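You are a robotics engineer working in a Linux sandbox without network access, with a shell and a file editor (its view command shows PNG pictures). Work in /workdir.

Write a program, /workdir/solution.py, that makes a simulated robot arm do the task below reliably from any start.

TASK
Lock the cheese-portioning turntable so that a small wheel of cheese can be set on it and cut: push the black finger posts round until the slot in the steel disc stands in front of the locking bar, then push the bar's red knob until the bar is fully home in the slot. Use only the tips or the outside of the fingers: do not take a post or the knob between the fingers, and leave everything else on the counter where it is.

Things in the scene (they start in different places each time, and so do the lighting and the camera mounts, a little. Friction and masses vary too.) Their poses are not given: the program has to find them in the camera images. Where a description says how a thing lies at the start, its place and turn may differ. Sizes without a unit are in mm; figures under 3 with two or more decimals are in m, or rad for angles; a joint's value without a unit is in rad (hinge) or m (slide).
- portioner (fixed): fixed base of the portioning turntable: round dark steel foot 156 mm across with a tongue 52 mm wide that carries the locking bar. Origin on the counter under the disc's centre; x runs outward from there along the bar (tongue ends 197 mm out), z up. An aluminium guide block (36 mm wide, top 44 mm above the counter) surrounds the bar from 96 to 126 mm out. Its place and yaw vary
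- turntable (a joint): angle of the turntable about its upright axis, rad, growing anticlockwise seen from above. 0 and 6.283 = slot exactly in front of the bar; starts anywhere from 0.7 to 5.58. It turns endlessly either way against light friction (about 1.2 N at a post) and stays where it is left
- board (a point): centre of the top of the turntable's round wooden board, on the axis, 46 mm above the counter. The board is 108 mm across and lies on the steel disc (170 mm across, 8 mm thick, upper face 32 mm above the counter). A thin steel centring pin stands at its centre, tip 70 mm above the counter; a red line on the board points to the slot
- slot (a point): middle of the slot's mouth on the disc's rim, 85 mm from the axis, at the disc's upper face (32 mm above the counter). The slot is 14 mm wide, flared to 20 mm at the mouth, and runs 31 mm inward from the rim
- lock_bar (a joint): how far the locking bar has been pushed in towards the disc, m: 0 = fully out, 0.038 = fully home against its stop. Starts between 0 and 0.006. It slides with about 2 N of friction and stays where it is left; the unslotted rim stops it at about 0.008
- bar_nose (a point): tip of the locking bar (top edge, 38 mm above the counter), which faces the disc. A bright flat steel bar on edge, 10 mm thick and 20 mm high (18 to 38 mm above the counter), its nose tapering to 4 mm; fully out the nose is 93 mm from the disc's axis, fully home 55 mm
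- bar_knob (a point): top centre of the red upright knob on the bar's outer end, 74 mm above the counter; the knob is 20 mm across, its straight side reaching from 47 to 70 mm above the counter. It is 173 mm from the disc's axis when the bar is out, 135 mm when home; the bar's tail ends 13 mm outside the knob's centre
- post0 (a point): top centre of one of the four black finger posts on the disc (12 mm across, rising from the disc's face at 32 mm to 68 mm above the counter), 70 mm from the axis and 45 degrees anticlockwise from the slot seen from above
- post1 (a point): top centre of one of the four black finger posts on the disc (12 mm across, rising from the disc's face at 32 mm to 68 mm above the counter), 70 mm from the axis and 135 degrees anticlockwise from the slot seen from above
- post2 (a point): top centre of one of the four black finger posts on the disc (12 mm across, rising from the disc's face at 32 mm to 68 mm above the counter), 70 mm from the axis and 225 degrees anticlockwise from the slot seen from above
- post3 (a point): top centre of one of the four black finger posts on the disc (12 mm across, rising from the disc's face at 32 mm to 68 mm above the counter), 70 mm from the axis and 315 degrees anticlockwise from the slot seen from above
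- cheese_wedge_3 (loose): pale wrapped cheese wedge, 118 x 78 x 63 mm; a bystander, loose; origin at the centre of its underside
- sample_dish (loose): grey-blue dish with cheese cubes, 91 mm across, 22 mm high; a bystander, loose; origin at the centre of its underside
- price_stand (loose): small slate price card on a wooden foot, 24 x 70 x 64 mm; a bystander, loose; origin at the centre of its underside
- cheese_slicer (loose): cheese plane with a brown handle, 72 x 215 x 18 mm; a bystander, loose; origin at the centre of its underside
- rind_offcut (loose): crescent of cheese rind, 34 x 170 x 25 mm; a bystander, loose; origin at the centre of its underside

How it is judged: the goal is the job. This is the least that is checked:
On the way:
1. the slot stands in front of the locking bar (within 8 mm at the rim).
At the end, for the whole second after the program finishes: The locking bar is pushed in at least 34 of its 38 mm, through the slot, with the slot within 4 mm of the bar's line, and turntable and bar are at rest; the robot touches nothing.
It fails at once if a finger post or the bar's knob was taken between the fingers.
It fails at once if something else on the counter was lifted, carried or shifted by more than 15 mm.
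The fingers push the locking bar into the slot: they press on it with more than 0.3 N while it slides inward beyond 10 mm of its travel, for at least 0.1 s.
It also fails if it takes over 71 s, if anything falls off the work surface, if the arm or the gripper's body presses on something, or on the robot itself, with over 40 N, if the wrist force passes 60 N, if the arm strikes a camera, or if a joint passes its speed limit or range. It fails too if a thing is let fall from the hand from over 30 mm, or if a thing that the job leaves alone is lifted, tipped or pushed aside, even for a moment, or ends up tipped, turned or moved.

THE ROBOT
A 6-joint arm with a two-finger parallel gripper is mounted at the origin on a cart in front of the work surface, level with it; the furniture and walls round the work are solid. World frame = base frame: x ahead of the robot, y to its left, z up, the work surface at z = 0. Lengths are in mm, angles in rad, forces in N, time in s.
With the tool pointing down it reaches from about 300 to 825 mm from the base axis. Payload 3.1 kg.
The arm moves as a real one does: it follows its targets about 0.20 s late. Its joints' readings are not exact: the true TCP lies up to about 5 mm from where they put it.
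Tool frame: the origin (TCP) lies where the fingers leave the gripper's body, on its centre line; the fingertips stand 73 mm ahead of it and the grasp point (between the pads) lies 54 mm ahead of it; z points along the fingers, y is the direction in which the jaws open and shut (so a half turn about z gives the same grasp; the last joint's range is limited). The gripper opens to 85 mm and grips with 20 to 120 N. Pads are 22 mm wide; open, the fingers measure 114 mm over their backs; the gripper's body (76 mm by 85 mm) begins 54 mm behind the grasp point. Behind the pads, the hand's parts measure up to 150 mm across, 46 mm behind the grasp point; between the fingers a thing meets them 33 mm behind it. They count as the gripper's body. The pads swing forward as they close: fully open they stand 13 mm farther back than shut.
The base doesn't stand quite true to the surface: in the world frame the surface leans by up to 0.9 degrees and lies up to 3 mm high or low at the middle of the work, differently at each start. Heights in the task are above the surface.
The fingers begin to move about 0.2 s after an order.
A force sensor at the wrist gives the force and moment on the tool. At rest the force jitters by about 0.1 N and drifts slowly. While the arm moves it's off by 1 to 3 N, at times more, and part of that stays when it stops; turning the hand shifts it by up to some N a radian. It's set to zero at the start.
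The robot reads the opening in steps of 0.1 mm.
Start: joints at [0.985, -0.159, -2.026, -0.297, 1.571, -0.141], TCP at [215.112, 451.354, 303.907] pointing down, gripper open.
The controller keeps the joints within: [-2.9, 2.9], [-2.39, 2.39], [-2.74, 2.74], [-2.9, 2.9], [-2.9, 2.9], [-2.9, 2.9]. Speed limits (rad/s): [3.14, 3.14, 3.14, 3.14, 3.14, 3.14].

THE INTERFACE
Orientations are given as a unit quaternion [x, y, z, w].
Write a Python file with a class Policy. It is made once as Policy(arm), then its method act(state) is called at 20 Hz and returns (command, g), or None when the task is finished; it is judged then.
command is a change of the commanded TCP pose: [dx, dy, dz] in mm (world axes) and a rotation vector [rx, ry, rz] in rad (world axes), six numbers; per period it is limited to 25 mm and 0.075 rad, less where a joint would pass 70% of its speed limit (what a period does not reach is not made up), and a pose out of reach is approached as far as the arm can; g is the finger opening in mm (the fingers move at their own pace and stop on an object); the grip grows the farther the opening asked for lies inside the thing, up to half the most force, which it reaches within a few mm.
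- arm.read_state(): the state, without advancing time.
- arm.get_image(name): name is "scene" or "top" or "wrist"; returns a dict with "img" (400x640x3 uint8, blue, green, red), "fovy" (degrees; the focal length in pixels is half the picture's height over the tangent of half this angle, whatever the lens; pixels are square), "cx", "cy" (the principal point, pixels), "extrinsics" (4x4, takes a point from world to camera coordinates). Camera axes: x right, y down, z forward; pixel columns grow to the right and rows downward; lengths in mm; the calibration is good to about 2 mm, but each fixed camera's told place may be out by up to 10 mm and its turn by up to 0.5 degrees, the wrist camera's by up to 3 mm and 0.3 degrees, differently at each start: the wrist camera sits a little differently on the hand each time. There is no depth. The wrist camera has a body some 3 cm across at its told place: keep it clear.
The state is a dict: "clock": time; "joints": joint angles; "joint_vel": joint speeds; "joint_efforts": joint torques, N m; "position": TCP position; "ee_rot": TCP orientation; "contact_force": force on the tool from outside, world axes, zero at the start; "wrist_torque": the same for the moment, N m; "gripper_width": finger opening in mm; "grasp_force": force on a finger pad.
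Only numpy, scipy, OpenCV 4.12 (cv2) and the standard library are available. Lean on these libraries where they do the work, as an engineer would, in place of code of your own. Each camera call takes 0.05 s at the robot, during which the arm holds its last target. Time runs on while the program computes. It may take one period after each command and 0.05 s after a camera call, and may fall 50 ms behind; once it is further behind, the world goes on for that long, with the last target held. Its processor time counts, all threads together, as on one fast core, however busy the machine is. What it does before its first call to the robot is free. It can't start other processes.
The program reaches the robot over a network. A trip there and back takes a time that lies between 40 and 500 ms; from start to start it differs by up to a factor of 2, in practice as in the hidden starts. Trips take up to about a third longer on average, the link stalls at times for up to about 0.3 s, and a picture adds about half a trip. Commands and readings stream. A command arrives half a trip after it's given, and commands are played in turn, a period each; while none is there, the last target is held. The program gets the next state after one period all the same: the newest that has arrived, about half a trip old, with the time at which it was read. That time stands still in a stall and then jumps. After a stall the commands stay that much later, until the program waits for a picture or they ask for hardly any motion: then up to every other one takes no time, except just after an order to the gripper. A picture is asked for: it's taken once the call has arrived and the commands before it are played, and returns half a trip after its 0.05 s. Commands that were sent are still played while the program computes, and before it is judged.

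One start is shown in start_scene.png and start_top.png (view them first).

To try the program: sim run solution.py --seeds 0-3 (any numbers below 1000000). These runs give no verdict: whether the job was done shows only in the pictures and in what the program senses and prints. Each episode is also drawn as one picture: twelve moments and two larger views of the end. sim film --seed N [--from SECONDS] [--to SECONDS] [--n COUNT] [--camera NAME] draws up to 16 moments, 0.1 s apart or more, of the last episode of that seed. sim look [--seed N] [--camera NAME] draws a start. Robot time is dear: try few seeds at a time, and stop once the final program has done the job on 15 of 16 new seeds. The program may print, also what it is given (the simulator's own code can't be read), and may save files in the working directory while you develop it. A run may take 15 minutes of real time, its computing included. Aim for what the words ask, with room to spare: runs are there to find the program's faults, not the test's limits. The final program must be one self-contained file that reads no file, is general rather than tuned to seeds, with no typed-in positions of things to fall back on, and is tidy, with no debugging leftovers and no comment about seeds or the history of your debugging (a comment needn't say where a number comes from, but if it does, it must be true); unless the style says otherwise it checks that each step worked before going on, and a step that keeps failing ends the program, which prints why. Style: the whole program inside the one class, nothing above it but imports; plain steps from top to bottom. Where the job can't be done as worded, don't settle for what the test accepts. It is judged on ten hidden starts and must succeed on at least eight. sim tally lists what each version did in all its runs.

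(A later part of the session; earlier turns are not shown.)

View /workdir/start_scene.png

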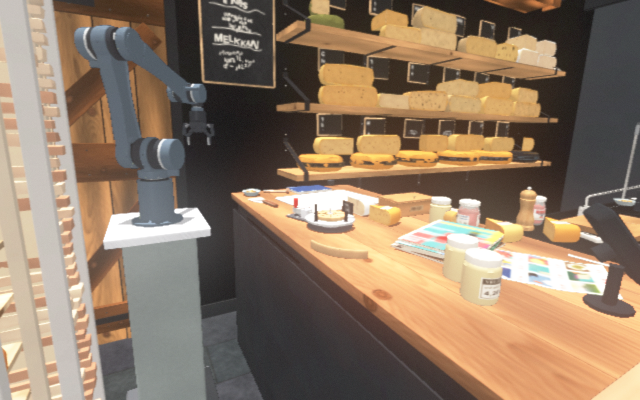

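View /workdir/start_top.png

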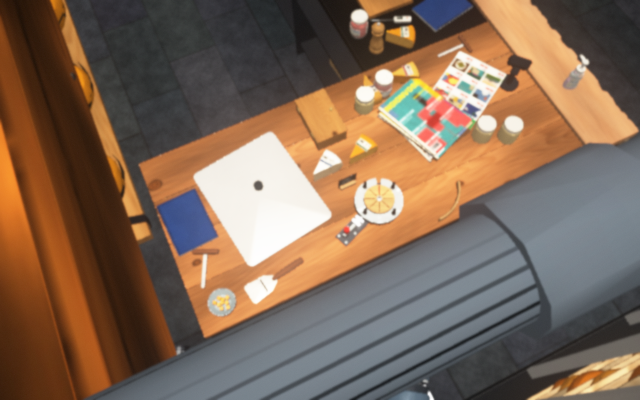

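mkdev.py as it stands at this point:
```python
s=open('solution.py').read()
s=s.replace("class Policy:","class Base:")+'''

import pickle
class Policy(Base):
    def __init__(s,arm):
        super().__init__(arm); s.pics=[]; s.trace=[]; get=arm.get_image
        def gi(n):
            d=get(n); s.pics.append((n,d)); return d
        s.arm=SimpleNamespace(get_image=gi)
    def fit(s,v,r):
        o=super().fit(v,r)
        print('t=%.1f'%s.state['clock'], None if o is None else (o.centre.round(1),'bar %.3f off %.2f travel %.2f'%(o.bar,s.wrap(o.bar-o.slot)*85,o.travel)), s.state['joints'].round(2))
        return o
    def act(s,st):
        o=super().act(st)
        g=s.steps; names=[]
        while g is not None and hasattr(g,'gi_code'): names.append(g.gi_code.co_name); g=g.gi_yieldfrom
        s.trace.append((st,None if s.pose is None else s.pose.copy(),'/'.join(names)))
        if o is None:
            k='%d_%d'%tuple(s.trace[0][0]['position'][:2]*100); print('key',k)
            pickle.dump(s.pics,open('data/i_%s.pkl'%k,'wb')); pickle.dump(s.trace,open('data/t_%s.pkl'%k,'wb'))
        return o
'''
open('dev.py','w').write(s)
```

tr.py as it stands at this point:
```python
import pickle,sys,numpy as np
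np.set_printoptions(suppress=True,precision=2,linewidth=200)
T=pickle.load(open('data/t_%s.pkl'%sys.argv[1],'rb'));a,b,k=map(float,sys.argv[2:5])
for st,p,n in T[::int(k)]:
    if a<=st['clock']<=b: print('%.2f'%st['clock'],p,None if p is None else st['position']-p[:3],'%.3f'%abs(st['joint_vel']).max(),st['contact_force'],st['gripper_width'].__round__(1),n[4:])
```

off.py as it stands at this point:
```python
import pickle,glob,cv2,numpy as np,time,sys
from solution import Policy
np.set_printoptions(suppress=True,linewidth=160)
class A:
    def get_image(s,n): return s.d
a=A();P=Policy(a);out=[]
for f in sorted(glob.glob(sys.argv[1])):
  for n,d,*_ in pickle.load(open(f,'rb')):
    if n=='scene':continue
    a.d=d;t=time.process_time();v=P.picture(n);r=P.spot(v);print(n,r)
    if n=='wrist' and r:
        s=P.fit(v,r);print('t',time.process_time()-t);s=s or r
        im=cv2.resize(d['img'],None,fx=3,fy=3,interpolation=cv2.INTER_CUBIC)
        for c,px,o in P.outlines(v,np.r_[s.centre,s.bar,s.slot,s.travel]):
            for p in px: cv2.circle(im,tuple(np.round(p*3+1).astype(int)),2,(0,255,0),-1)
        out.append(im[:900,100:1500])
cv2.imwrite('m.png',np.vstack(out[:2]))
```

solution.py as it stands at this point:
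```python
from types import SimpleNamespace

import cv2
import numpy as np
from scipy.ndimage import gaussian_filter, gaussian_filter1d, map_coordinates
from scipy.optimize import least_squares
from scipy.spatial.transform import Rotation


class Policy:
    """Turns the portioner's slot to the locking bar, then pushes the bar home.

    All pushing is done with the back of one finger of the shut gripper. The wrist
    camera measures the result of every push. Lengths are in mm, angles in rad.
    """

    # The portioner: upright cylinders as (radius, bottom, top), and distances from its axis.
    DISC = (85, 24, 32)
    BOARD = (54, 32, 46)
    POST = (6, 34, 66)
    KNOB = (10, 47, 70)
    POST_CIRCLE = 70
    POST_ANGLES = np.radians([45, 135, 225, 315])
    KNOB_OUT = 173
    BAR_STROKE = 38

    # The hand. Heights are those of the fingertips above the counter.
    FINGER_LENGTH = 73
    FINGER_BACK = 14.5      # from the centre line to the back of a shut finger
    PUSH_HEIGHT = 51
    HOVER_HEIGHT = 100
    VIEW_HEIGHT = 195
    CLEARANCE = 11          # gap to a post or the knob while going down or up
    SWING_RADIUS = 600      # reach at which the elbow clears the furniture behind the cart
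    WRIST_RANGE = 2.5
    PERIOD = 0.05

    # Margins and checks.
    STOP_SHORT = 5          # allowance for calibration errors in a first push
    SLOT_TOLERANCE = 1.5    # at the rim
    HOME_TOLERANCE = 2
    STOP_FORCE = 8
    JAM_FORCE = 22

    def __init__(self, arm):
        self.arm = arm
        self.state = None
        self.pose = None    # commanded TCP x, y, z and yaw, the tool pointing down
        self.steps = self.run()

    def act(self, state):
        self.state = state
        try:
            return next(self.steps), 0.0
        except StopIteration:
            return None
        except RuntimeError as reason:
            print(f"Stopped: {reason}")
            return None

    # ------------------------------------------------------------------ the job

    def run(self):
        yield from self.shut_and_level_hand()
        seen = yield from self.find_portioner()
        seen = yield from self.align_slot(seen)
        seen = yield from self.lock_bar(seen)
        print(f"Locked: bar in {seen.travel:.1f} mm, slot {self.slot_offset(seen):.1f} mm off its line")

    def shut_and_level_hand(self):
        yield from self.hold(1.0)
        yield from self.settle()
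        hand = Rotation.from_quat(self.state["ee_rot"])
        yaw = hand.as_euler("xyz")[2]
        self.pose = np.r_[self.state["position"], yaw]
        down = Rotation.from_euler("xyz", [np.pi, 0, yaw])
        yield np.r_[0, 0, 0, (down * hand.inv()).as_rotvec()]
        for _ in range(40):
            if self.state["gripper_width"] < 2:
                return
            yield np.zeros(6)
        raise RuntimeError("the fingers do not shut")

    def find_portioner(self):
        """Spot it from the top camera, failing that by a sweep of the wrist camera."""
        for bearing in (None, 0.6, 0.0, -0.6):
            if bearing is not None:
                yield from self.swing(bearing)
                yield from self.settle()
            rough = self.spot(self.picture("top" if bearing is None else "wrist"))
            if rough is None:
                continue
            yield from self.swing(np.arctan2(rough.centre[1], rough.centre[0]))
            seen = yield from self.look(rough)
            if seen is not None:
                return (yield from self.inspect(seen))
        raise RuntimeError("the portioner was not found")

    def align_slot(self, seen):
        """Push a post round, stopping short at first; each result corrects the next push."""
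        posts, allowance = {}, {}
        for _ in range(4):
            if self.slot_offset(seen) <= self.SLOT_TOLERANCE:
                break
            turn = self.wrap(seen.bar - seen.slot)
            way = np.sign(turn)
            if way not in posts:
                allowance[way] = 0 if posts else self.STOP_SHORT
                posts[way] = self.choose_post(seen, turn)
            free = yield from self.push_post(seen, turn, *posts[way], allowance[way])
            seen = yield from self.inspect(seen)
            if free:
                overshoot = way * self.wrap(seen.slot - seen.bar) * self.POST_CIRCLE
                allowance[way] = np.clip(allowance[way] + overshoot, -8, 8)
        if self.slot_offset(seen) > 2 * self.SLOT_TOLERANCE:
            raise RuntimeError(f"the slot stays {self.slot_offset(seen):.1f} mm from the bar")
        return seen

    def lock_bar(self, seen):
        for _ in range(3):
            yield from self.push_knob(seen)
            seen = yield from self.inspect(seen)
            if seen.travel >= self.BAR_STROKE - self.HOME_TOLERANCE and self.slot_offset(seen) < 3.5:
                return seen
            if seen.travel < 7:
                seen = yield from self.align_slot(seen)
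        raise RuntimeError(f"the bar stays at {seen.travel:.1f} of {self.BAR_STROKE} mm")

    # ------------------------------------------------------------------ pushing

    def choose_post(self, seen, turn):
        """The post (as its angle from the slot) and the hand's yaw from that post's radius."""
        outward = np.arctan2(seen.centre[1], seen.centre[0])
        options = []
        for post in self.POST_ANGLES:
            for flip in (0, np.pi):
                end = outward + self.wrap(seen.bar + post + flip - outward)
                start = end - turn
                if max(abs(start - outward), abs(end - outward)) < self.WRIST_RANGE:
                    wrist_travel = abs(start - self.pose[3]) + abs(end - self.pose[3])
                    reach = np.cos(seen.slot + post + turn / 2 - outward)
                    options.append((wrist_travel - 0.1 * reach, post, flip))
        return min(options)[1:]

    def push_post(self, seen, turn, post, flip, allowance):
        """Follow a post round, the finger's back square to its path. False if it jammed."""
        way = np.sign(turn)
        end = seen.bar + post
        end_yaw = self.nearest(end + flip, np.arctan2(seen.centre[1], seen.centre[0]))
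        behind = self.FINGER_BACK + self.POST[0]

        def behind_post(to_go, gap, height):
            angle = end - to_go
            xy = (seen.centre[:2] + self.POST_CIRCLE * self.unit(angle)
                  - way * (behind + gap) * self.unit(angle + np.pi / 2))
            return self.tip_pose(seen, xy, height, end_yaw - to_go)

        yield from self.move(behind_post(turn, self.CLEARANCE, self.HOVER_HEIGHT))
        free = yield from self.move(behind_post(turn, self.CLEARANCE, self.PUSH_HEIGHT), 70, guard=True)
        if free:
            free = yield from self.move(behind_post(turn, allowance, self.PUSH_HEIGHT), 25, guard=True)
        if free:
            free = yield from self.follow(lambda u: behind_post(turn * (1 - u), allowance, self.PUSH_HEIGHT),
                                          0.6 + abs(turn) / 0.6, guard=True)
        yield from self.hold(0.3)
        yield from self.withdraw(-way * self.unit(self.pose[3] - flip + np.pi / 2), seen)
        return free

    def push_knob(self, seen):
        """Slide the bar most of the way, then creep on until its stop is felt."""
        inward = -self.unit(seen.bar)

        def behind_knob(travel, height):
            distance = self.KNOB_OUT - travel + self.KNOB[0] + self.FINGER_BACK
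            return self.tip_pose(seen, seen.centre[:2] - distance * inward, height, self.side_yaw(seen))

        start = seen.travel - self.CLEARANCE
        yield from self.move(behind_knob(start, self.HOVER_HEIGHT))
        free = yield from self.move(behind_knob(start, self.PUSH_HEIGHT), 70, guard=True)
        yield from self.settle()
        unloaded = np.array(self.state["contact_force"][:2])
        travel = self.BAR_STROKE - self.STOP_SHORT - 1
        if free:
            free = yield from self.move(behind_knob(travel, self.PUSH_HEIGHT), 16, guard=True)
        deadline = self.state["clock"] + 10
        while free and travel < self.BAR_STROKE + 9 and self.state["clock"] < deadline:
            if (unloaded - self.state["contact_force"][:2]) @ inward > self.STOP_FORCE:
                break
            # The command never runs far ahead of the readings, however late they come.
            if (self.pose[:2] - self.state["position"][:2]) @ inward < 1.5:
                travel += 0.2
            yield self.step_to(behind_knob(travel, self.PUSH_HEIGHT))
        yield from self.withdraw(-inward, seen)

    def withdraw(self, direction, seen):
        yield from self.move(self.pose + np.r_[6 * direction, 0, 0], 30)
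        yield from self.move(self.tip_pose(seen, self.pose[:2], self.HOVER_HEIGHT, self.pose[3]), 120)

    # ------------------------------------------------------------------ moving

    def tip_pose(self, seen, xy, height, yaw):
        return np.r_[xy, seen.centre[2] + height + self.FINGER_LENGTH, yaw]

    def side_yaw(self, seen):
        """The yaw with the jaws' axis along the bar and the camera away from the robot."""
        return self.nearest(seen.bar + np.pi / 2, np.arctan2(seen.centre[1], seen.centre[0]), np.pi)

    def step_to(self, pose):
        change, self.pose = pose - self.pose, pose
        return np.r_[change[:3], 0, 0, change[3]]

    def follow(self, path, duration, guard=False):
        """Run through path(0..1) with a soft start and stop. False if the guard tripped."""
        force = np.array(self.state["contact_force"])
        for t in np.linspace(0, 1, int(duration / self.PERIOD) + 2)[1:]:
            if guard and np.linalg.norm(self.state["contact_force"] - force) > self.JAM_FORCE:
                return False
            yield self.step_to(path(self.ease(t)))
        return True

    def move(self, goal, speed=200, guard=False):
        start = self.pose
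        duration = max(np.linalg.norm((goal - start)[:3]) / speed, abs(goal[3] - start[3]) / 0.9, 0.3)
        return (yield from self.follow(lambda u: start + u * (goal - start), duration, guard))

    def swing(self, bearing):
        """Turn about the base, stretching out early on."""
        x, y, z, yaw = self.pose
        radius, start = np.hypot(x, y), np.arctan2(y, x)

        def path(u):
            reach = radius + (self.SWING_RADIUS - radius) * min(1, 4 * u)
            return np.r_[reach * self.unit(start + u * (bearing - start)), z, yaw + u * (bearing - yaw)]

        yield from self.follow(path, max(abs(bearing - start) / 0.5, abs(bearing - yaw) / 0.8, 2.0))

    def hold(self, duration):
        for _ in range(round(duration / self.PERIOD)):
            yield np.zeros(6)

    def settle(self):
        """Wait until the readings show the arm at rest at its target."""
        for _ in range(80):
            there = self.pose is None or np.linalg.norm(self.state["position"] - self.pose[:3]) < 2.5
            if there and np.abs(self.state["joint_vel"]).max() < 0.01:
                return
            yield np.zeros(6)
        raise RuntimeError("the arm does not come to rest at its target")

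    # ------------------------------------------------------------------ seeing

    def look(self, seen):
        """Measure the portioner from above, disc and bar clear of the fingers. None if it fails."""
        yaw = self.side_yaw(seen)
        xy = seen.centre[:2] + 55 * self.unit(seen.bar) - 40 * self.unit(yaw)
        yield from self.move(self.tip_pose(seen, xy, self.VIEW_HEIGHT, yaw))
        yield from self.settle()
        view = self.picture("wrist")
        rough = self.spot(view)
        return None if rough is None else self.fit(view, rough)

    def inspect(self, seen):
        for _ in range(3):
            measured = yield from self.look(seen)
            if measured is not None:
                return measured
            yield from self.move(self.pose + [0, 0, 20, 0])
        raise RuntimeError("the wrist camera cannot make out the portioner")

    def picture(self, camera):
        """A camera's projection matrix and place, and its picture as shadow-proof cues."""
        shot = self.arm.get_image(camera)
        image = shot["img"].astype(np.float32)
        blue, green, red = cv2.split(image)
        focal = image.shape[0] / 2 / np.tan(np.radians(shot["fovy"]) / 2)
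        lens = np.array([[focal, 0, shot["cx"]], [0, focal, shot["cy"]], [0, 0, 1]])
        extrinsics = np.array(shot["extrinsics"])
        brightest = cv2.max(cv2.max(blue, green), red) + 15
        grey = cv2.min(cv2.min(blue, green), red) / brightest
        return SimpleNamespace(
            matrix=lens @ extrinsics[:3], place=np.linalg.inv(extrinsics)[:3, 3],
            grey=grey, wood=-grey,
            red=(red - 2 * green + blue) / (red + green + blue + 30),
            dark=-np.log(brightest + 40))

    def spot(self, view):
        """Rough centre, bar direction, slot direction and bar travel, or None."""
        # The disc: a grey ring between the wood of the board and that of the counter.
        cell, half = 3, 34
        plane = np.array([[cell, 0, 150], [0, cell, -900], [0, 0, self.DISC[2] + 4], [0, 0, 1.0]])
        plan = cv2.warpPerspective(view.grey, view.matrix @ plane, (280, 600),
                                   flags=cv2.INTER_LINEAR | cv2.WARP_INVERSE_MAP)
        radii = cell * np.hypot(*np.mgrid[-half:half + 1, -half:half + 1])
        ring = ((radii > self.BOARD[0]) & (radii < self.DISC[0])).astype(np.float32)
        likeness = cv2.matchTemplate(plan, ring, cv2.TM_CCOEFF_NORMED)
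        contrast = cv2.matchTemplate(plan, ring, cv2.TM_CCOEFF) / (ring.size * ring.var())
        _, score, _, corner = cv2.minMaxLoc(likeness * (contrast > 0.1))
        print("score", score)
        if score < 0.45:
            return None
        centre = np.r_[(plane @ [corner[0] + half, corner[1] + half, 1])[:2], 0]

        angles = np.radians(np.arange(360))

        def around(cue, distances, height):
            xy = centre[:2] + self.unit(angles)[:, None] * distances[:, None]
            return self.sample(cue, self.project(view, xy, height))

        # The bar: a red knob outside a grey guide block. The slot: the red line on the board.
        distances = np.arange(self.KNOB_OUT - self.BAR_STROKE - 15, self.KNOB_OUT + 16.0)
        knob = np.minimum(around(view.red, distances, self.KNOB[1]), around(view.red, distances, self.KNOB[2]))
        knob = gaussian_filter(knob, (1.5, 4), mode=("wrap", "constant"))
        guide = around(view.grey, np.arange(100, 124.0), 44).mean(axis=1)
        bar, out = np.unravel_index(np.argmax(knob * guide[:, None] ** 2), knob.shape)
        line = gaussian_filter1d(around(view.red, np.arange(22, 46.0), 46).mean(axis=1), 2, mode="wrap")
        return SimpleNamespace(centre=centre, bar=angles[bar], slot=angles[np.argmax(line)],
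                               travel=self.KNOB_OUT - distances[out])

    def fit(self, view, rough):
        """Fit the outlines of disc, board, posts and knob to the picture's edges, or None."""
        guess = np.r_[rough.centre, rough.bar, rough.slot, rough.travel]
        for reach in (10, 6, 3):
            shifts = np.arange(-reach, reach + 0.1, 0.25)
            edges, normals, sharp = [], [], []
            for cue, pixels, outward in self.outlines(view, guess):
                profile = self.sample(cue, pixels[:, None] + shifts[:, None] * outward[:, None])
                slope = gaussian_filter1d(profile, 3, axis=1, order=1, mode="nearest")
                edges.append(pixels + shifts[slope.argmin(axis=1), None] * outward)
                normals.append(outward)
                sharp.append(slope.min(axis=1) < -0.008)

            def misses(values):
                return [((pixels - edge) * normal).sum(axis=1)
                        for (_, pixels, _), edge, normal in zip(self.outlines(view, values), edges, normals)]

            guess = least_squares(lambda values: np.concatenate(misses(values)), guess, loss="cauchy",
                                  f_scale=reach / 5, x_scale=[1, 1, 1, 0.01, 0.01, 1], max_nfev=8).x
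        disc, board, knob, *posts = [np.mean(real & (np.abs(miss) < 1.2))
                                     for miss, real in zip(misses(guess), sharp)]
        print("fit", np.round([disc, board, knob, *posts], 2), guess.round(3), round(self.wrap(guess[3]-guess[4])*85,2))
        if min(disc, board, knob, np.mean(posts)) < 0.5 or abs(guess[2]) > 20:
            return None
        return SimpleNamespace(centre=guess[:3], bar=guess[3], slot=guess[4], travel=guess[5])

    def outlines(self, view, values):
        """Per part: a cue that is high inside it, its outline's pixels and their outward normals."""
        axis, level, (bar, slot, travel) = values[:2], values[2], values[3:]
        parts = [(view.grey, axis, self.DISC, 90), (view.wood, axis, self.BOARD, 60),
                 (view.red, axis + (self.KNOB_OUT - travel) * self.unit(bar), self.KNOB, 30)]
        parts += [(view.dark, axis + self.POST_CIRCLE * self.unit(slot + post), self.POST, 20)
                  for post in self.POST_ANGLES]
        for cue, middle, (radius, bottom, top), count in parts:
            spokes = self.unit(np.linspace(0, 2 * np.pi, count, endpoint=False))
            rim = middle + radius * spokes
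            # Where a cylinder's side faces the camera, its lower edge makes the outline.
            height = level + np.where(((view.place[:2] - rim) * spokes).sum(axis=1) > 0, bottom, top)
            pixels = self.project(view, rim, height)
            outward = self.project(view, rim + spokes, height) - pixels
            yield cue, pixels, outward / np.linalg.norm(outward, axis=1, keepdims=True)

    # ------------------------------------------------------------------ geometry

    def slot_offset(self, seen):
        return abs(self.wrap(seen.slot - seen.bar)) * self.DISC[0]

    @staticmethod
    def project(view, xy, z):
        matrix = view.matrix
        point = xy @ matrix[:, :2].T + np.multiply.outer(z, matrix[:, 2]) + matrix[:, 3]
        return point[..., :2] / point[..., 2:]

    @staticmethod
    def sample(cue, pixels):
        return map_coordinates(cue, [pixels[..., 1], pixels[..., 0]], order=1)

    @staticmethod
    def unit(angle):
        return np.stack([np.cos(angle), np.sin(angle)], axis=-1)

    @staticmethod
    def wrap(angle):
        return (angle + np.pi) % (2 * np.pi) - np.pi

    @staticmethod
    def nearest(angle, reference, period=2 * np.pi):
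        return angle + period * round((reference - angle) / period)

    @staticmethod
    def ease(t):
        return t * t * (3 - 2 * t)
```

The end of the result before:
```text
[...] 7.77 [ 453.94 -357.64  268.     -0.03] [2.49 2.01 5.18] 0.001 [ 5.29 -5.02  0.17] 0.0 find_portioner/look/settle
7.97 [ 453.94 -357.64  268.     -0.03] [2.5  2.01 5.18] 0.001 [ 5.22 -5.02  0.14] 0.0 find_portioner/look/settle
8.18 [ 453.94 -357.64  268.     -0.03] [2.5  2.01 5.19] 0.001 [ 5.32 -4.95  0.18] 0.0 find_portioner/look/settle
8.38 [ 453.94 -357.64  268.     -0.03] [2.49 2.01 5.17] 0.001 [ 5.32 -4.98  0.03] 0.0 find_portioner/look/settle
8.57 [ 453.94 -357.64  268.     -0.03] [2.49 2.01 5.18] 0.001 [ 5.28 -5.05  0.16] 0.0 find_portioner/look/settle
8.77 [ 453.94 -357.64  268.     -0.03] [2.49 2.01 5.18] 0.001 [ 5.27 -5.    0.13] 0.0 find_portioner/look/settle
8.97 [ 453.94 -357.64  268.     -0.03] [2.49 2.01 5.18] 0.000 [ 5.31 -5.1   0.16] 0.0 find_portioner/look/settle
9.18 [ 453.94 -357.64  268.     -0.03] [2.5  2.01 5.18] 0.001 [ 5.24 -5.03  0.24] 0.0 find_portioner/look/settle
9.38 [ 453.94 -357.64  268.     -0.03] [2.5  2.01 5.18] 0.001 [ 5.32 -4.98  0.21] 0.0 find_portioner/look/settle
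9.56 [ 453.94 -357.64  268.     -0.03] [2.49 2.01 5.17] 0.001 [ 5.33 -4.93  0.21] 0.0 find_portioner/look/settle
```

```bash
cd /workdir; python3 - <<'E'
s=open('solution.py').read()
a=s.index("    def shut_and_level_hand");b=s.index("    def find_portioner")
s=s[:a]+s[b:]
s=s.replace("        yield from self.shut_and_level_hand()\n        seen = yield from self.find_portioner()\n","""        self.pose = self.measured_pose()
        seen = yield from self.find_portioner()
        if self.state["gripper_width"] > 2:
            raise RuntimeError("the fingers do not shut")
""")
s=s.replace("""                yield from self.swing(bearing)
                yield from self.settle()
""","""                yield from self.swing(bearing)
""")
s=s.replace('"""Turn about the base, stretching out early on."""','"""Turn about the base, stretching out early on; then true up the pose from the readings."""')
s=s.replace("""abs(bearing - yaw) / 0.8, 2.0))
""","""abs(bearing - yaw) / 0.8, 2.0))
        yield from self.settle(tolerance=15)
        self.pose = self.measured_pose()
        down = Rotation.from_euler("xyz", [np.pi, 0, self.pose[3]])
        yield np.r_[0, 0, 0, (down * Rotation.from_quat(self.state["ee_rot"]).inv()).as_rotvec()]
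""")
s=s.replace("def settle(self):","def settle(self, tolerance=2.5):").replace("""self.pose is None or np.linalg.norm(self.state["position"] - self.pose[:3]) < 2.5""","""np.linalg.norm(self.state["position"] - self.pose[:3]) < tolerance""").replace(".max() < 0.01",".max() < 0.005")
s=s.replace("    def tip_pose(","""    def measured_pose(self):
        return np.r_[self.state["position"], Rotation.from_quat(self.state["ee_rot"]).as_euler("xyz")[2]]

    def tip_pose(""")
open('solution.py','w').write(s)
E
python3 mkdev.py; sim run dev.py --seeds 0
```

```text
seed 0: ran (33.38 s)
  peaks (forces smoothed over 0.04 s; joint_speed as a share of its limit): {'wrist_N': 11.88, 'joint_speed': 0.36}
  printed:
    score 0.8217158317565918
    score 0.7707090377807617
    fit [0.87 1.   1.   0.85 0.6  0.5  1.  ] [ 490.636 -409.17    -4.159    1.578    6.241    3.715] 137.75
    t=5.9 (array([ 490.6, -409.2,   -4.2]), 'bar 1.578 off 137.75 travel 3.72') [-0.79  0.12 -1.87 -0.41  1.57 -0.75]
    score 0.7616111040115356
    fit [0.87 1.   1.   0.85 0.55 0.5  1.  ] [ 490.627 -409.272   -4.249    1.577    6.24     3.743] 137.72
    t=6.9 (array([ 490.6, -409.3,   -4.2]), 'bar 1.577 off 137.72 travel 3.74') [-0.79  0.11 -1.89 -0.42  1.57 -0.8 ]
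    score 0.7716451287269592
    fit [0.89 1.   1.   0.5  0.6  1.   0.75] [ 490.56  -409.236   -4.39     1.577    1.507    3.618] 5.95
    t=15.2 (array([ 490.6, -409.2,   -4.4]), 'bar 1.577 off 5.95 travel 3.62') [-0.79  0.11 -1.89 -0.42  1.57 -0.8 ]
    score 0.7713187336921692
    fit [0.9  1.   1.   0.55 0.55 1.   0.85] [ 490.569 -409.161   -4.166    1.577    1.579    3.783] -0.17
    t=20.9 (array([ 490.6, -409.2,   -4.2]), 'bar 1.577 off -0.17 travel 3.78') [-0.79  0.11 -1.89 -0.42  1.57 -0.8 ]
    score 0.7706748247146606
    fit [0.92 1.   1.   0.5  0.75 1.   0.9 ] [ 490.545 -409.18    -4.07     1.577    1.582   37.159] -0.37
    t=31.7 (array([ 490.5, -409.2,   -4.1]), 'bar 1.577 off -0.37 travel 37.16') [-0.79  0.11 -1.89 -0.42  1.57 -0.8 ]
    Locked: bar in 37.2 mm, slot 0.4 mm off its line
    key 21262_44936
seed 0 drawn, picture: /workdir/pics/film_7_0.png
1 run
```

```bash
cd /workdir; python3 tr.py 21262_44936 22.5 30.5 2; python3 tr.py 21262_44936 9 14.5 5;  python3 off.py 'data/i_21262*' >/dev/null
```

View /workdir/pics/film_7_0.png

View /workdir/m.png

```text
22.59 [ 489.2  -204.45  125.62    0.01] [-0.11 -0.47 41.42] 0.137 [ 4.87 -4.61  0.93] 0.0 lock_bar/push_knob/move/follow
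22.68 [ 489.2  -204.45  120.55    0.01] [-0.12 -0.3  41.18] 0.219 [ 4.98 -4.93  0.8 ] 0.0 lock_bar/push_knob/move/follow
22.79 [ 489.2  -204.45  119.83    0.01] [-0.27 -0.31 32.87] 0.292 [ 5.3  -4.7   0.17] 0.0 lock_bar/push_knob/settle
22.89 [ 489.2  -204.45  119.83    0.01] [-0.35 -0.22 23.23] 0.309 [ 5.6  -3.97  0.17] 0.0 lock_bar/push_knob/settle
22.99 [ 489.2  -204.45  119.83    0.01] [-0.45 -0.15 13.88] 0.278 [ 4.46 -4.31 -0.19] 0.0 lock_bar/push_knob/settle
23.09 [ 489.2  -204.45  119.83    0.01] [-0.55 -0.07  6.46] 0.192 [ 4.87 -4.59 -0.06] 0.0 lock_bar/push_knob/settle
23.19 [ 489.2  -204.45  119.83    0.01] [-0.56 -0.11  2.37] 0.096 [ 4.79 -4.5  -0.18] 0.0 lock_bar/push_knob/settle
23.29 [ 489.2  -204.45  119.83    0.01] [-0.42 -0.16  0.89] 0.040 [ 5.22 -4.48  0.27] 0.0 lock_bar/push_knob/settle
23.39 [ 489.2  -204.45  119.83    0.01] [-0.36 -0.17  0.34] 0.015 [ 5.17 -4.53  0.21] 0.0 lock_bar/push_knob/settle
23.49 [ 489.2  -204.45  119.83    0.01] [-0.36 -0.15  0.1 ] 0.007 [ 5.3  -4.41  0.3 ] 0.0 lock_bar/push_knob/settle
23.59 [ 489.21 -204.63  119.83    0.01] [-0.37  0.04 -0.02] 0.002 [ 5.38 -4.59  0.34] 0.0 lock_bar/push_knob/move/follow
23.69 [ 489.21 -205.16  119.83    0.01] [-0.39  0.58 -0.1 ] 0.002 [ 5.08 -4.7   0.29] 0.0 lock_bar/push_knob/move/follow
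23.79 [ 489.21 -206.01  119.83    0.01] [-0.41  1.43 -0.14] 0.001 [ 5.2  -4.62  0.32] 0.0 lock_bar/push_knob/move/follow
23.89 [ 489.22 -207.14  119.83    0.01] [-0.43  2.58 -0.24] 0.003 [ 5.24 -4.64  0.22] 0.0 lock_bar/push_knob/move/follow
23.98 [ 489.23 -208.53  119.83    0.01] [-0.48  3.98 -0.43] 0.005 [ 5.21 -4.69  0.3 ] 0.0 lock_bar/push_knob/move/follow
24.06 [ 489.24 -210.14  119.83    0.01] [-0.53  5.62 -0.67] 0.007 [ 5.19 -4.61  0.06] 0.0 lock_bar/push_knob/move/follow
24.06 [ 489.25 -211.95  119.83    0.01] [-0.55  7.43 -0.67] 0.007 [ 5.19 -4.61  0.06] 0.0 lock_bar/push_knob/move/follow
24.06 [ 489.27 -213.93  119.83    0.01] [-0.56  9.41 -0.67] 0.007 [ 5.19 -4.61  0.06] 0.0 lock_bar/push_knob/move/follow
24.38 [ 489.28 -216.04  119.83    0.01] [-1.66  9.61 -1.96] 0.013 [ 4.82 -4.58 -0.09] 0.0 lock_bar/push_knob/move/follow
24.48 [ 489.3  -218.25  119.83    0.01] [-1.12 10.58 -1.11] 0.028 [ 5.05 -4.6   0.16] 0.0 lock_bar/push_knob/move/follow
24.58 [ 489.31 -220.54  119.83    0.01] [-0.73 11.26 -0.51] 0.027 [ 5.28 -4.41  0.45] 0.0 lock_bar/push_knob/move/follow
24.69 [ 489.33 -222.88  119.83    0.01] [-0.44 11.54 -0.06] 0.030 [ 4.97 -4.31  0.15] 0.0 lock_bar/push_knob/move/follow
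24.79 [ 489.34 -225.23  119.83    0.01] [-0.37 11.91  0.06] 0.032 [ 4.9  -4.69  0.26] 0.0 lock_bar/push_knob/move/follow
24.88 [ 489.36 -227.57  119.83    0.01] [-0.48 12.43 -0.11] 0.034 [ 5.22 -4.34  0.21] 0.0 lock_bar/push_knob/move/follow
24.99 [ 489.37 -229.86  119.83    0.01] [-0.49 12.39 -0.14] 0.035 [ 5.04 -4.84  0.07] 0.0 lock_bar/push_knob/move/follow
25.08 [ 489.39 -232.08  119.83    0.01] [-0.49 12.61 -0.18] 0.078 [ 4.43 -4.2   0.28] -0.0 lock_bar/push_knob/move/follow
25.18 [ 489.4  -234.19  119.83    0.01] [-0.45 12.77 -0.25] 0.038 [ 4.04 -2.87  1.38] -0.0 lock_bar/push_knob/move/follow
25.28 [ 489.42 -236.16  119.83    0.01] [-0.44 12.42 -0.26] 0.038 [ 4.22 -2.65  1.58] -0.0 lock_bar/push_knob/move/follow
25.38 [ 489.43 -237.97  119.83    0.01] [-0.44 11.83 -0.27] 0.038 [ 4.15 -2.4   1.12] -0.0 lock_bar/push_knob/move/follow
25.49 [ 489.44 -239.59  119.83    0.01] [-0.44 10.9  -0.29] 0.036 [ 4.92 -2.24  1.05] -0.0 lock_bar/push_knob/move/follow
25.58 [ 489.45 -240.97  119.83    0.01] [-0.44 10.2  -0.29] 0.035 [ 5.25 -2.61  0.48] -0.0 lock_bar/push_knob/move/follow
25.69 [ 489.46 -242.11  119.83    0.01] [-0.45  8.98 -0.3 ] 0.033 [ 4.64 -2.45  0.7 ] -0.0 lock_bar/push_knob/move/follow
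25.78 [ 489.46 -242.95  119.83    0.01] [-0.44  7.96 -0.31] 0.031 [ 5.21 -2.23  0.39] -0.0 lock_bar/push_knob/move/follow
25.78 [ 489.46 -243.48  119.83    0.01] [-0.44  8.49 -0.31] 0.031 [ 5.21 -2.23  0.39] -0.0 lock_bar/push_knob/move/follow
25.98 [ 489.47 -243.67  119.83    0.01] [-0.44  5.05 -0.31] 0.025 [ 5.8  -2.38 -0.09] -0.0 lock_bar/push_knob/move/follow
26.07 [ 489.47 -243.67  119.83    0.01] [-0.44  3.68 -0.33] 0.022 [ 6.07 -2.57 -0.32] -0.0 lock_bar/push_knob
26.19 [ 489.47 -243.67  119.83    0.01] [-0.44  2.21 -0.32] 0.017 [ 6.02 -2.57 -0.98] -0.0 lock_bar/push_knob
26.28 [ 489.47 -243.87  119.83    0.01] [-0.44  1.51 -0.33] 0.014 [ 6.28 -2.38 -1.01] -0.0 lock_bar/push_knob
26.39 [ 489.47 -244.27  119.83    0.01] [-0.44  1.16 -0.33] 0.008 [ 6.62 -2.74 -1.11] -0.0 lock_bar/push_knob
26.49 [ 489.47 -244.67  119.83    0.01] [-0.44  1.21 -0.32] 0.006 [ 6.57 -2.49 -1.19] -0.0 lock_bar/push_knob
26.58 [ 489.47 -245.06  119.83    0.01] [-0.45  1.32 -0.32] 0.005 [ 6.44 -2.58 -1.32] -0.0 lock_bar/push_knob
26.69 [ 489.48 -245.46  119.83    0.01] [-0.46  1.32 -0.3 ] 0.006 [ 6.39 -2.39 -1.45] -0.0 lock_bar/push_knob
26.79 [ 489.48 -245.86  119.83    0.01] [-0.46  1.33 -0.3 ] 0.007 [ 6.29 -2.52 -1.57] -0.0 lock_bar/push_knob
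26.89 [ 489.48 -246.26  119.83    0.01] [-0.51  1.2  -0.24] 0.009 [ 6.11 -2.45 -1.37] -0.0 lock_bar/push_knob
26.92 [ 489.49 -246.66  119.83    0.01] [-0.52  1.49 -0.25] 0.007 [ 6.23 -2.53 -1.41] -0.0 lock_bar/push_knob
26.92 [ 489.49 -246.86  119.83    0.01] [-0.52  1.69 -0.25] 0.007 [ 6.23 -2.53 -1.41] -0.0 lock_bar/push_knob
27.19 [ 489.49 -247.26  119.83    0.01] [-0.51  1.18 -0.24] 0.007 [ 6.29 -2.5  -1.32] -0.0 lock_bar/push_knob
27.28 [ 489.49 -247.66  119.83    0.01] [-0.51  1.47 -0.25] 0.003 [ 6.36 -2.42 -1.43] -0.0 lock_bar/push_knob
27.39 [ 489.49 -248.06  119.83    0.01] [-0.51  1.62 -0.25] 0.005 [ 6.28 -2.41 -1.55] -0.0 lock_bar/push_knob
27.48 [ 489.5  -248.26  119.83    0.01] [-0.51  1.52 -0.26] 0.006 [ 6.25 -2.39 -1.29] -0.0 lock_bar/push_knob
27.59 [ 489.5  -248.66  119.83    0.01] [-0.51  1.5  -0.27] 0.006 [ 6.27 -2.29 -1.36] -0.0 lock_bar/push_knob
27.68 [ 489.5  -249.06  119.83    0.01] [-0.51  1.54 -0.26] 0.006 [ 6.21 -2.48 -1.69] -0.0 lock_bar/push_knob
27.79 [ 489.5  -249.46  119.83    0.01] [-0.51  1.51 -0.26] 0.006 [ 6.26 -2.39 -1.55] -0.0 lock_bar/push_knob
27.88 [ 489.51 -249.86  119.83    0.01] [-0.52  1.56 -0.27] 0.006 [ 6.23 -2.48 -1.67] -0.0 lock_bar/push_knob
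27.98 [ 489.51 -250.26  119.83    0.01] [-0.51  1.56 -0.26] 0.006 [ 6.16 -2.55 -1.65] -0.0 lock_bar/push_knob
28.08 [ 489.51 -250.66  119.83    0.01] [-0.52  1.55 -0.27] 0.006 [ 6.39 -2.49 -1.59] -0.0 lock_bar/push_knob
28.19 [ 489.51 -251.06  119.83    0.01] [-0.51  1.51 -0.25] 0.006 [ 6.08 -2.53 -1.62] -0.0 lock_bar/push_knob
28.28 [ 489.52 -251.46  119.83    0.01] [-0.52  1.55 -0.26] 0.006 [ 6.03 -2.43 -1.63] -0.0 lock_bar/push_knob
28.39 [ 489.52 -251.86  119.83    0.01] [-0.51  1.5  -0.25] 0.006 [ 6.18 -2.47 -1.68] -0.0 lock_bar/push_knob
28.42 [ 489.52 -252.06  119.83    0.01] [-0.52  1.61 -0.25] 0.007 [ 6.01 -2.43 -1.48] -0.0 lock_bar/push_knob
28.42 [ 489.52 -252.06  119.83    0.01] [-0.52  1.61 -0.25] 0.007 [ 6.01 -2.43 -1.48] -0.0 lock_bar/push_knob
28.69 [ 489.52 -252.26  119.83    0.01] [-0.52  0.73 -0.24] 0.005 [ 6.17 -2.48 -1.73] -0.0 lock_bar/push_knob
28.79 [ 489.53 -252.66  119.83    0.01] [-0.51  0.94 -0.25] 0.002 [ 6.17 -2.41 -1.72] -0.0 lock_bar/push_knob
28.89 [ 489.53 -253.06  119.83    0.01] [-0.51  1.16 -0.25] 0.005 [ 6.08 -2.48 -1.7 ] -0.0 lock_bar/push_knob
28.98 [ 489.53 -253.46  119.83    0.01] [-0.5   1.52 -0.28] 0.002 [ 5.71 -1.41 -1.19] -0.0 lock_bar/push_knob
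29.09 [ 489.53 -253.66  119.83    0.01] [-0.47  1.67 -0.32] 0.004 [ 4.86 -0.39 -0.4 ] -0.0 lock_bar/push_knob
29.19 [ 489.53 -253.66  119.83    0.01] [-0.43  1.6  -0.34] 0.004 [3.63 1.29 0.97] -0.0 lock_bar/push_knob
29.29 [ 489.53 -253.66  119.83    0.01] [-0.4   1.53 -0.39] 0.007 [2.18 2.77 2.44] -0.0 lock_bar/push_knob
29.39 [ 489.52 -252.11  119.83    0.01] [-0.36 -0.1  -0.42] 0.004 [0.81 4.44 3.74] -0.0 lock_bar/push_knob/withdraw/move/follow
29.49 [ 489.5  -249.22  119.83    0.01] [-0.32 -3.03 -0.44] 0.030 [0.05 5.4  4.7 ] -0.0 lock_bar/push_knob/withdraw/move/follow
29.58 [ 489.49 -247.66  119.83    0.01] [-0.28 -4.59 -0.43] 0.001 [0.1  5.39 4.61] -0.0 lock_bar/push_knob/withdraw/move/follow
29.69 [ 489.49 -247.66  126.02    0.01] [-0.28 -4.59 -6.62] 0.001 [0.15 5.31 4.61] -0.0 lock_bar/push_knob/withdraw/move/follow
29.79 [ 489.49 -247.66  140.27    0.01] [ -0.28  -4.58 -20.87] 0.004 [0.05 5.34 4.54] -0.0 lock_bar/push_knob/withdraw/move/follow
29.88 [ 489.49 -247.66  156.13    0.01] [ -0.21  -4.46 -36.73] 0.019 [-0.06  2.28  3.63] -0.0 lock_bar/push_knob/withdraw/move/follow
29.99 [ 489.49 -247.66  167.15    0.01] [ -0.92  -4.29 -45.62] 0.198 [ 5.26 -4.   -1.49] -0.0 lock_bar/push_knob/withdraw/move/follow
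30.09 [ 488.99 -249.03  170.04    0.01] [ -1.59  -1.66 -40.  ] 0.373 [ 4.8  -4.65 -0.21] 0.0 lock_bar/inspect/look/move/follow
30.15 [ 485.41 -258.77  178.71    0.01] [  1.79   8.8  -41.85] 0.401 [ 4.41 -4.65 -0.2 ] 0.0 lock_bar/inspect/look/move/follow
30.15 [ 479.31 -275.34  193.46    0.01] [  7.89  25.37 -56.6 ] 0.401 [ 4.41 -4.65 -0.2 ] 0.0 lock_bar/inspect/look/move/follow
30.39 [ 471.81 -295.72  211.59    0.01] [ 16.06  45.57 -48.78] 0.158 [ 5.65 -4.41  0.19] 0.0 lock_bar/inspect/look/move/follow
30.49 [ 464.03 -316.85  230.39    0.01] [ 23.66  66.8  -63.71] 0.153 [ 5.27 -4.29 -0.27] 0.0 lock_bar/inspect/look/move/follow
9.04 [ 519.17 -478.09  119.75   -0.83] [-4.42 -4.5   3.17] 0.064 [  4.22 -10.13   0.14] 0.0 align_slot/push_post/move/follow
9.29 [ 520.93 -477.33  119.75   -0.8 ] [-5.4  -4.49  0.47] 0.028 [  4.41 -10.24   0.07] 0.0 align_slot/push_post/follow
9.55 [ 525.74 -474.98  119.75   -0.73] [-6.66 -2.73 -0.83] 0.129 [  4.5 -10.   -0. ] 0.0 align_slot/push_post/follow
9.80 [ 532.72 -470.74  119.75   -0.62] [-10.27  -4.21  -2.18] 0.259 [ 4.43 -9.55  0.07] 0.0 align_slot/push_post/follow
10.05 [ 540.87 -464.28  119.75   -0.48] [-14.23 -10.53  -0.9 ] 0.388 [ 3.77 -8.76 -0.03] -0.0 align_slot/push_post/follow
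10.29 [ 549.06 -455.49  119.75   -0.32] [-17.   -16.62  -0.7 ] 0.486 [  5.22 -10.48  -0.42] -0.0 align_slot/push_post/follow
10.55 [ 556.22 -444.59  119.75   -0.14] [-15.45 -19.71  -0.36] 0.563 [ 6.28 -9.79  0.14] -0.0 align_slot/push_post/follow
10.80 [ 561.51 -432.22  119.75    0.04] [-12.46 -22.42  -0.25] 0.611 [ 5.17 -8.85  0.71] -0.0 align_slot/push_post/follow
11.05 [ 564.45 -419.27  119.75    0.21] [ -8.32 -24.56  -1.84] 0.630 [ 6.82 -6.86  2.  ] -0.0 align_slot/push_post/follow
11.29 [ 565.09 -406.79  119.75    0.38] [ -4.99 -24.05  -3.71] 0.626 [ 6.09 -5.96  0.65] -0.0 align_slot/push_post/follow
11.53 [ 563.89 -395.74  119.75    0.53] [ -1.79 -22.49  -3.74] 0.594 [ 5.85 -4.65  0.41] -0.0 align_slot/push_post/follow
11.80 [ 561.68 -386.87  119.75    0.65] [  0.41 -18.5   -3.63] 0.529 [ 4.86 -3.2   1.04] -0.0 align_slot/push_post/follow
12.03 [ 559.44 -380.72  119.75    0.74] [  1.2  -15.26  -3.54] 0.443 [ 4.22 -2.9   0.47] -0.0 align_slot/push_post/follow
12.29 [ 558.08 -377.64  119.75    0.79] [  0.34 -10.57  -3.46] 0.314 [ 3.72 -1.76  0.67] -0.0 align_slot/push_post/follow
12.55 [ 557.94 -377.36  119.75    0.79] [-1.43 -4.44 -2.62] 0.153 [ 2.46 -1.74 -0.48] -0.0 align_slot/push_post/hold
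12.78 [ 559.05 -378.45  119.75    0.79] [-2.08 -0.26 -0.65] 0.027 [ 2.11 -2.05 -0.46] -0.0 align_slot/push_post/withdraw/move/follow
13.04 [ 562.22 -381.57  121.43    0.79] [-4.89  3.58 -1.91] 0.003 [ 2.37 -2.07  0.05] -0.0 align_slot/push_post/withdraw/move/follow
13.30 [ 562.22 -381.57  156.05    0.79] [ -0.92   1.92 -32.99] 0.097 [ 2.33 -0.92 -0.39] 0.0 align_slot/push_post/withdraw/move/follow
13.55 [ 558.38 -380.65  172.01    0.77] [  3.56   0.93 -34.76] 0.296 [ 1.88 -0.16 -0.14] 0.0 align_slot/inspect/look/move/follow
13.79 [ 524.59 -372.49  200.68    0.53] [ 37.47  -7.33 -36.17] 0.187 [ 1.72 -1.33 -0.25] 0.0 align_slot/inspect/look/move/follow
14.05 [ 479.29 -361.55  239.12    0.21] [ 66.23  -9.69 -48.13] 0.842 [ 5.75  2.5  -0.22] 0.0 align_slot/inspect/look/move/follow
14.28 [ 451.26 -354.78  262.9     0.01] [ 55.53  -8.7  -37.37] 1.039 [ 4.58 -2.61  0.17] 0.0 align_slot/inspect/look/move/follow
```

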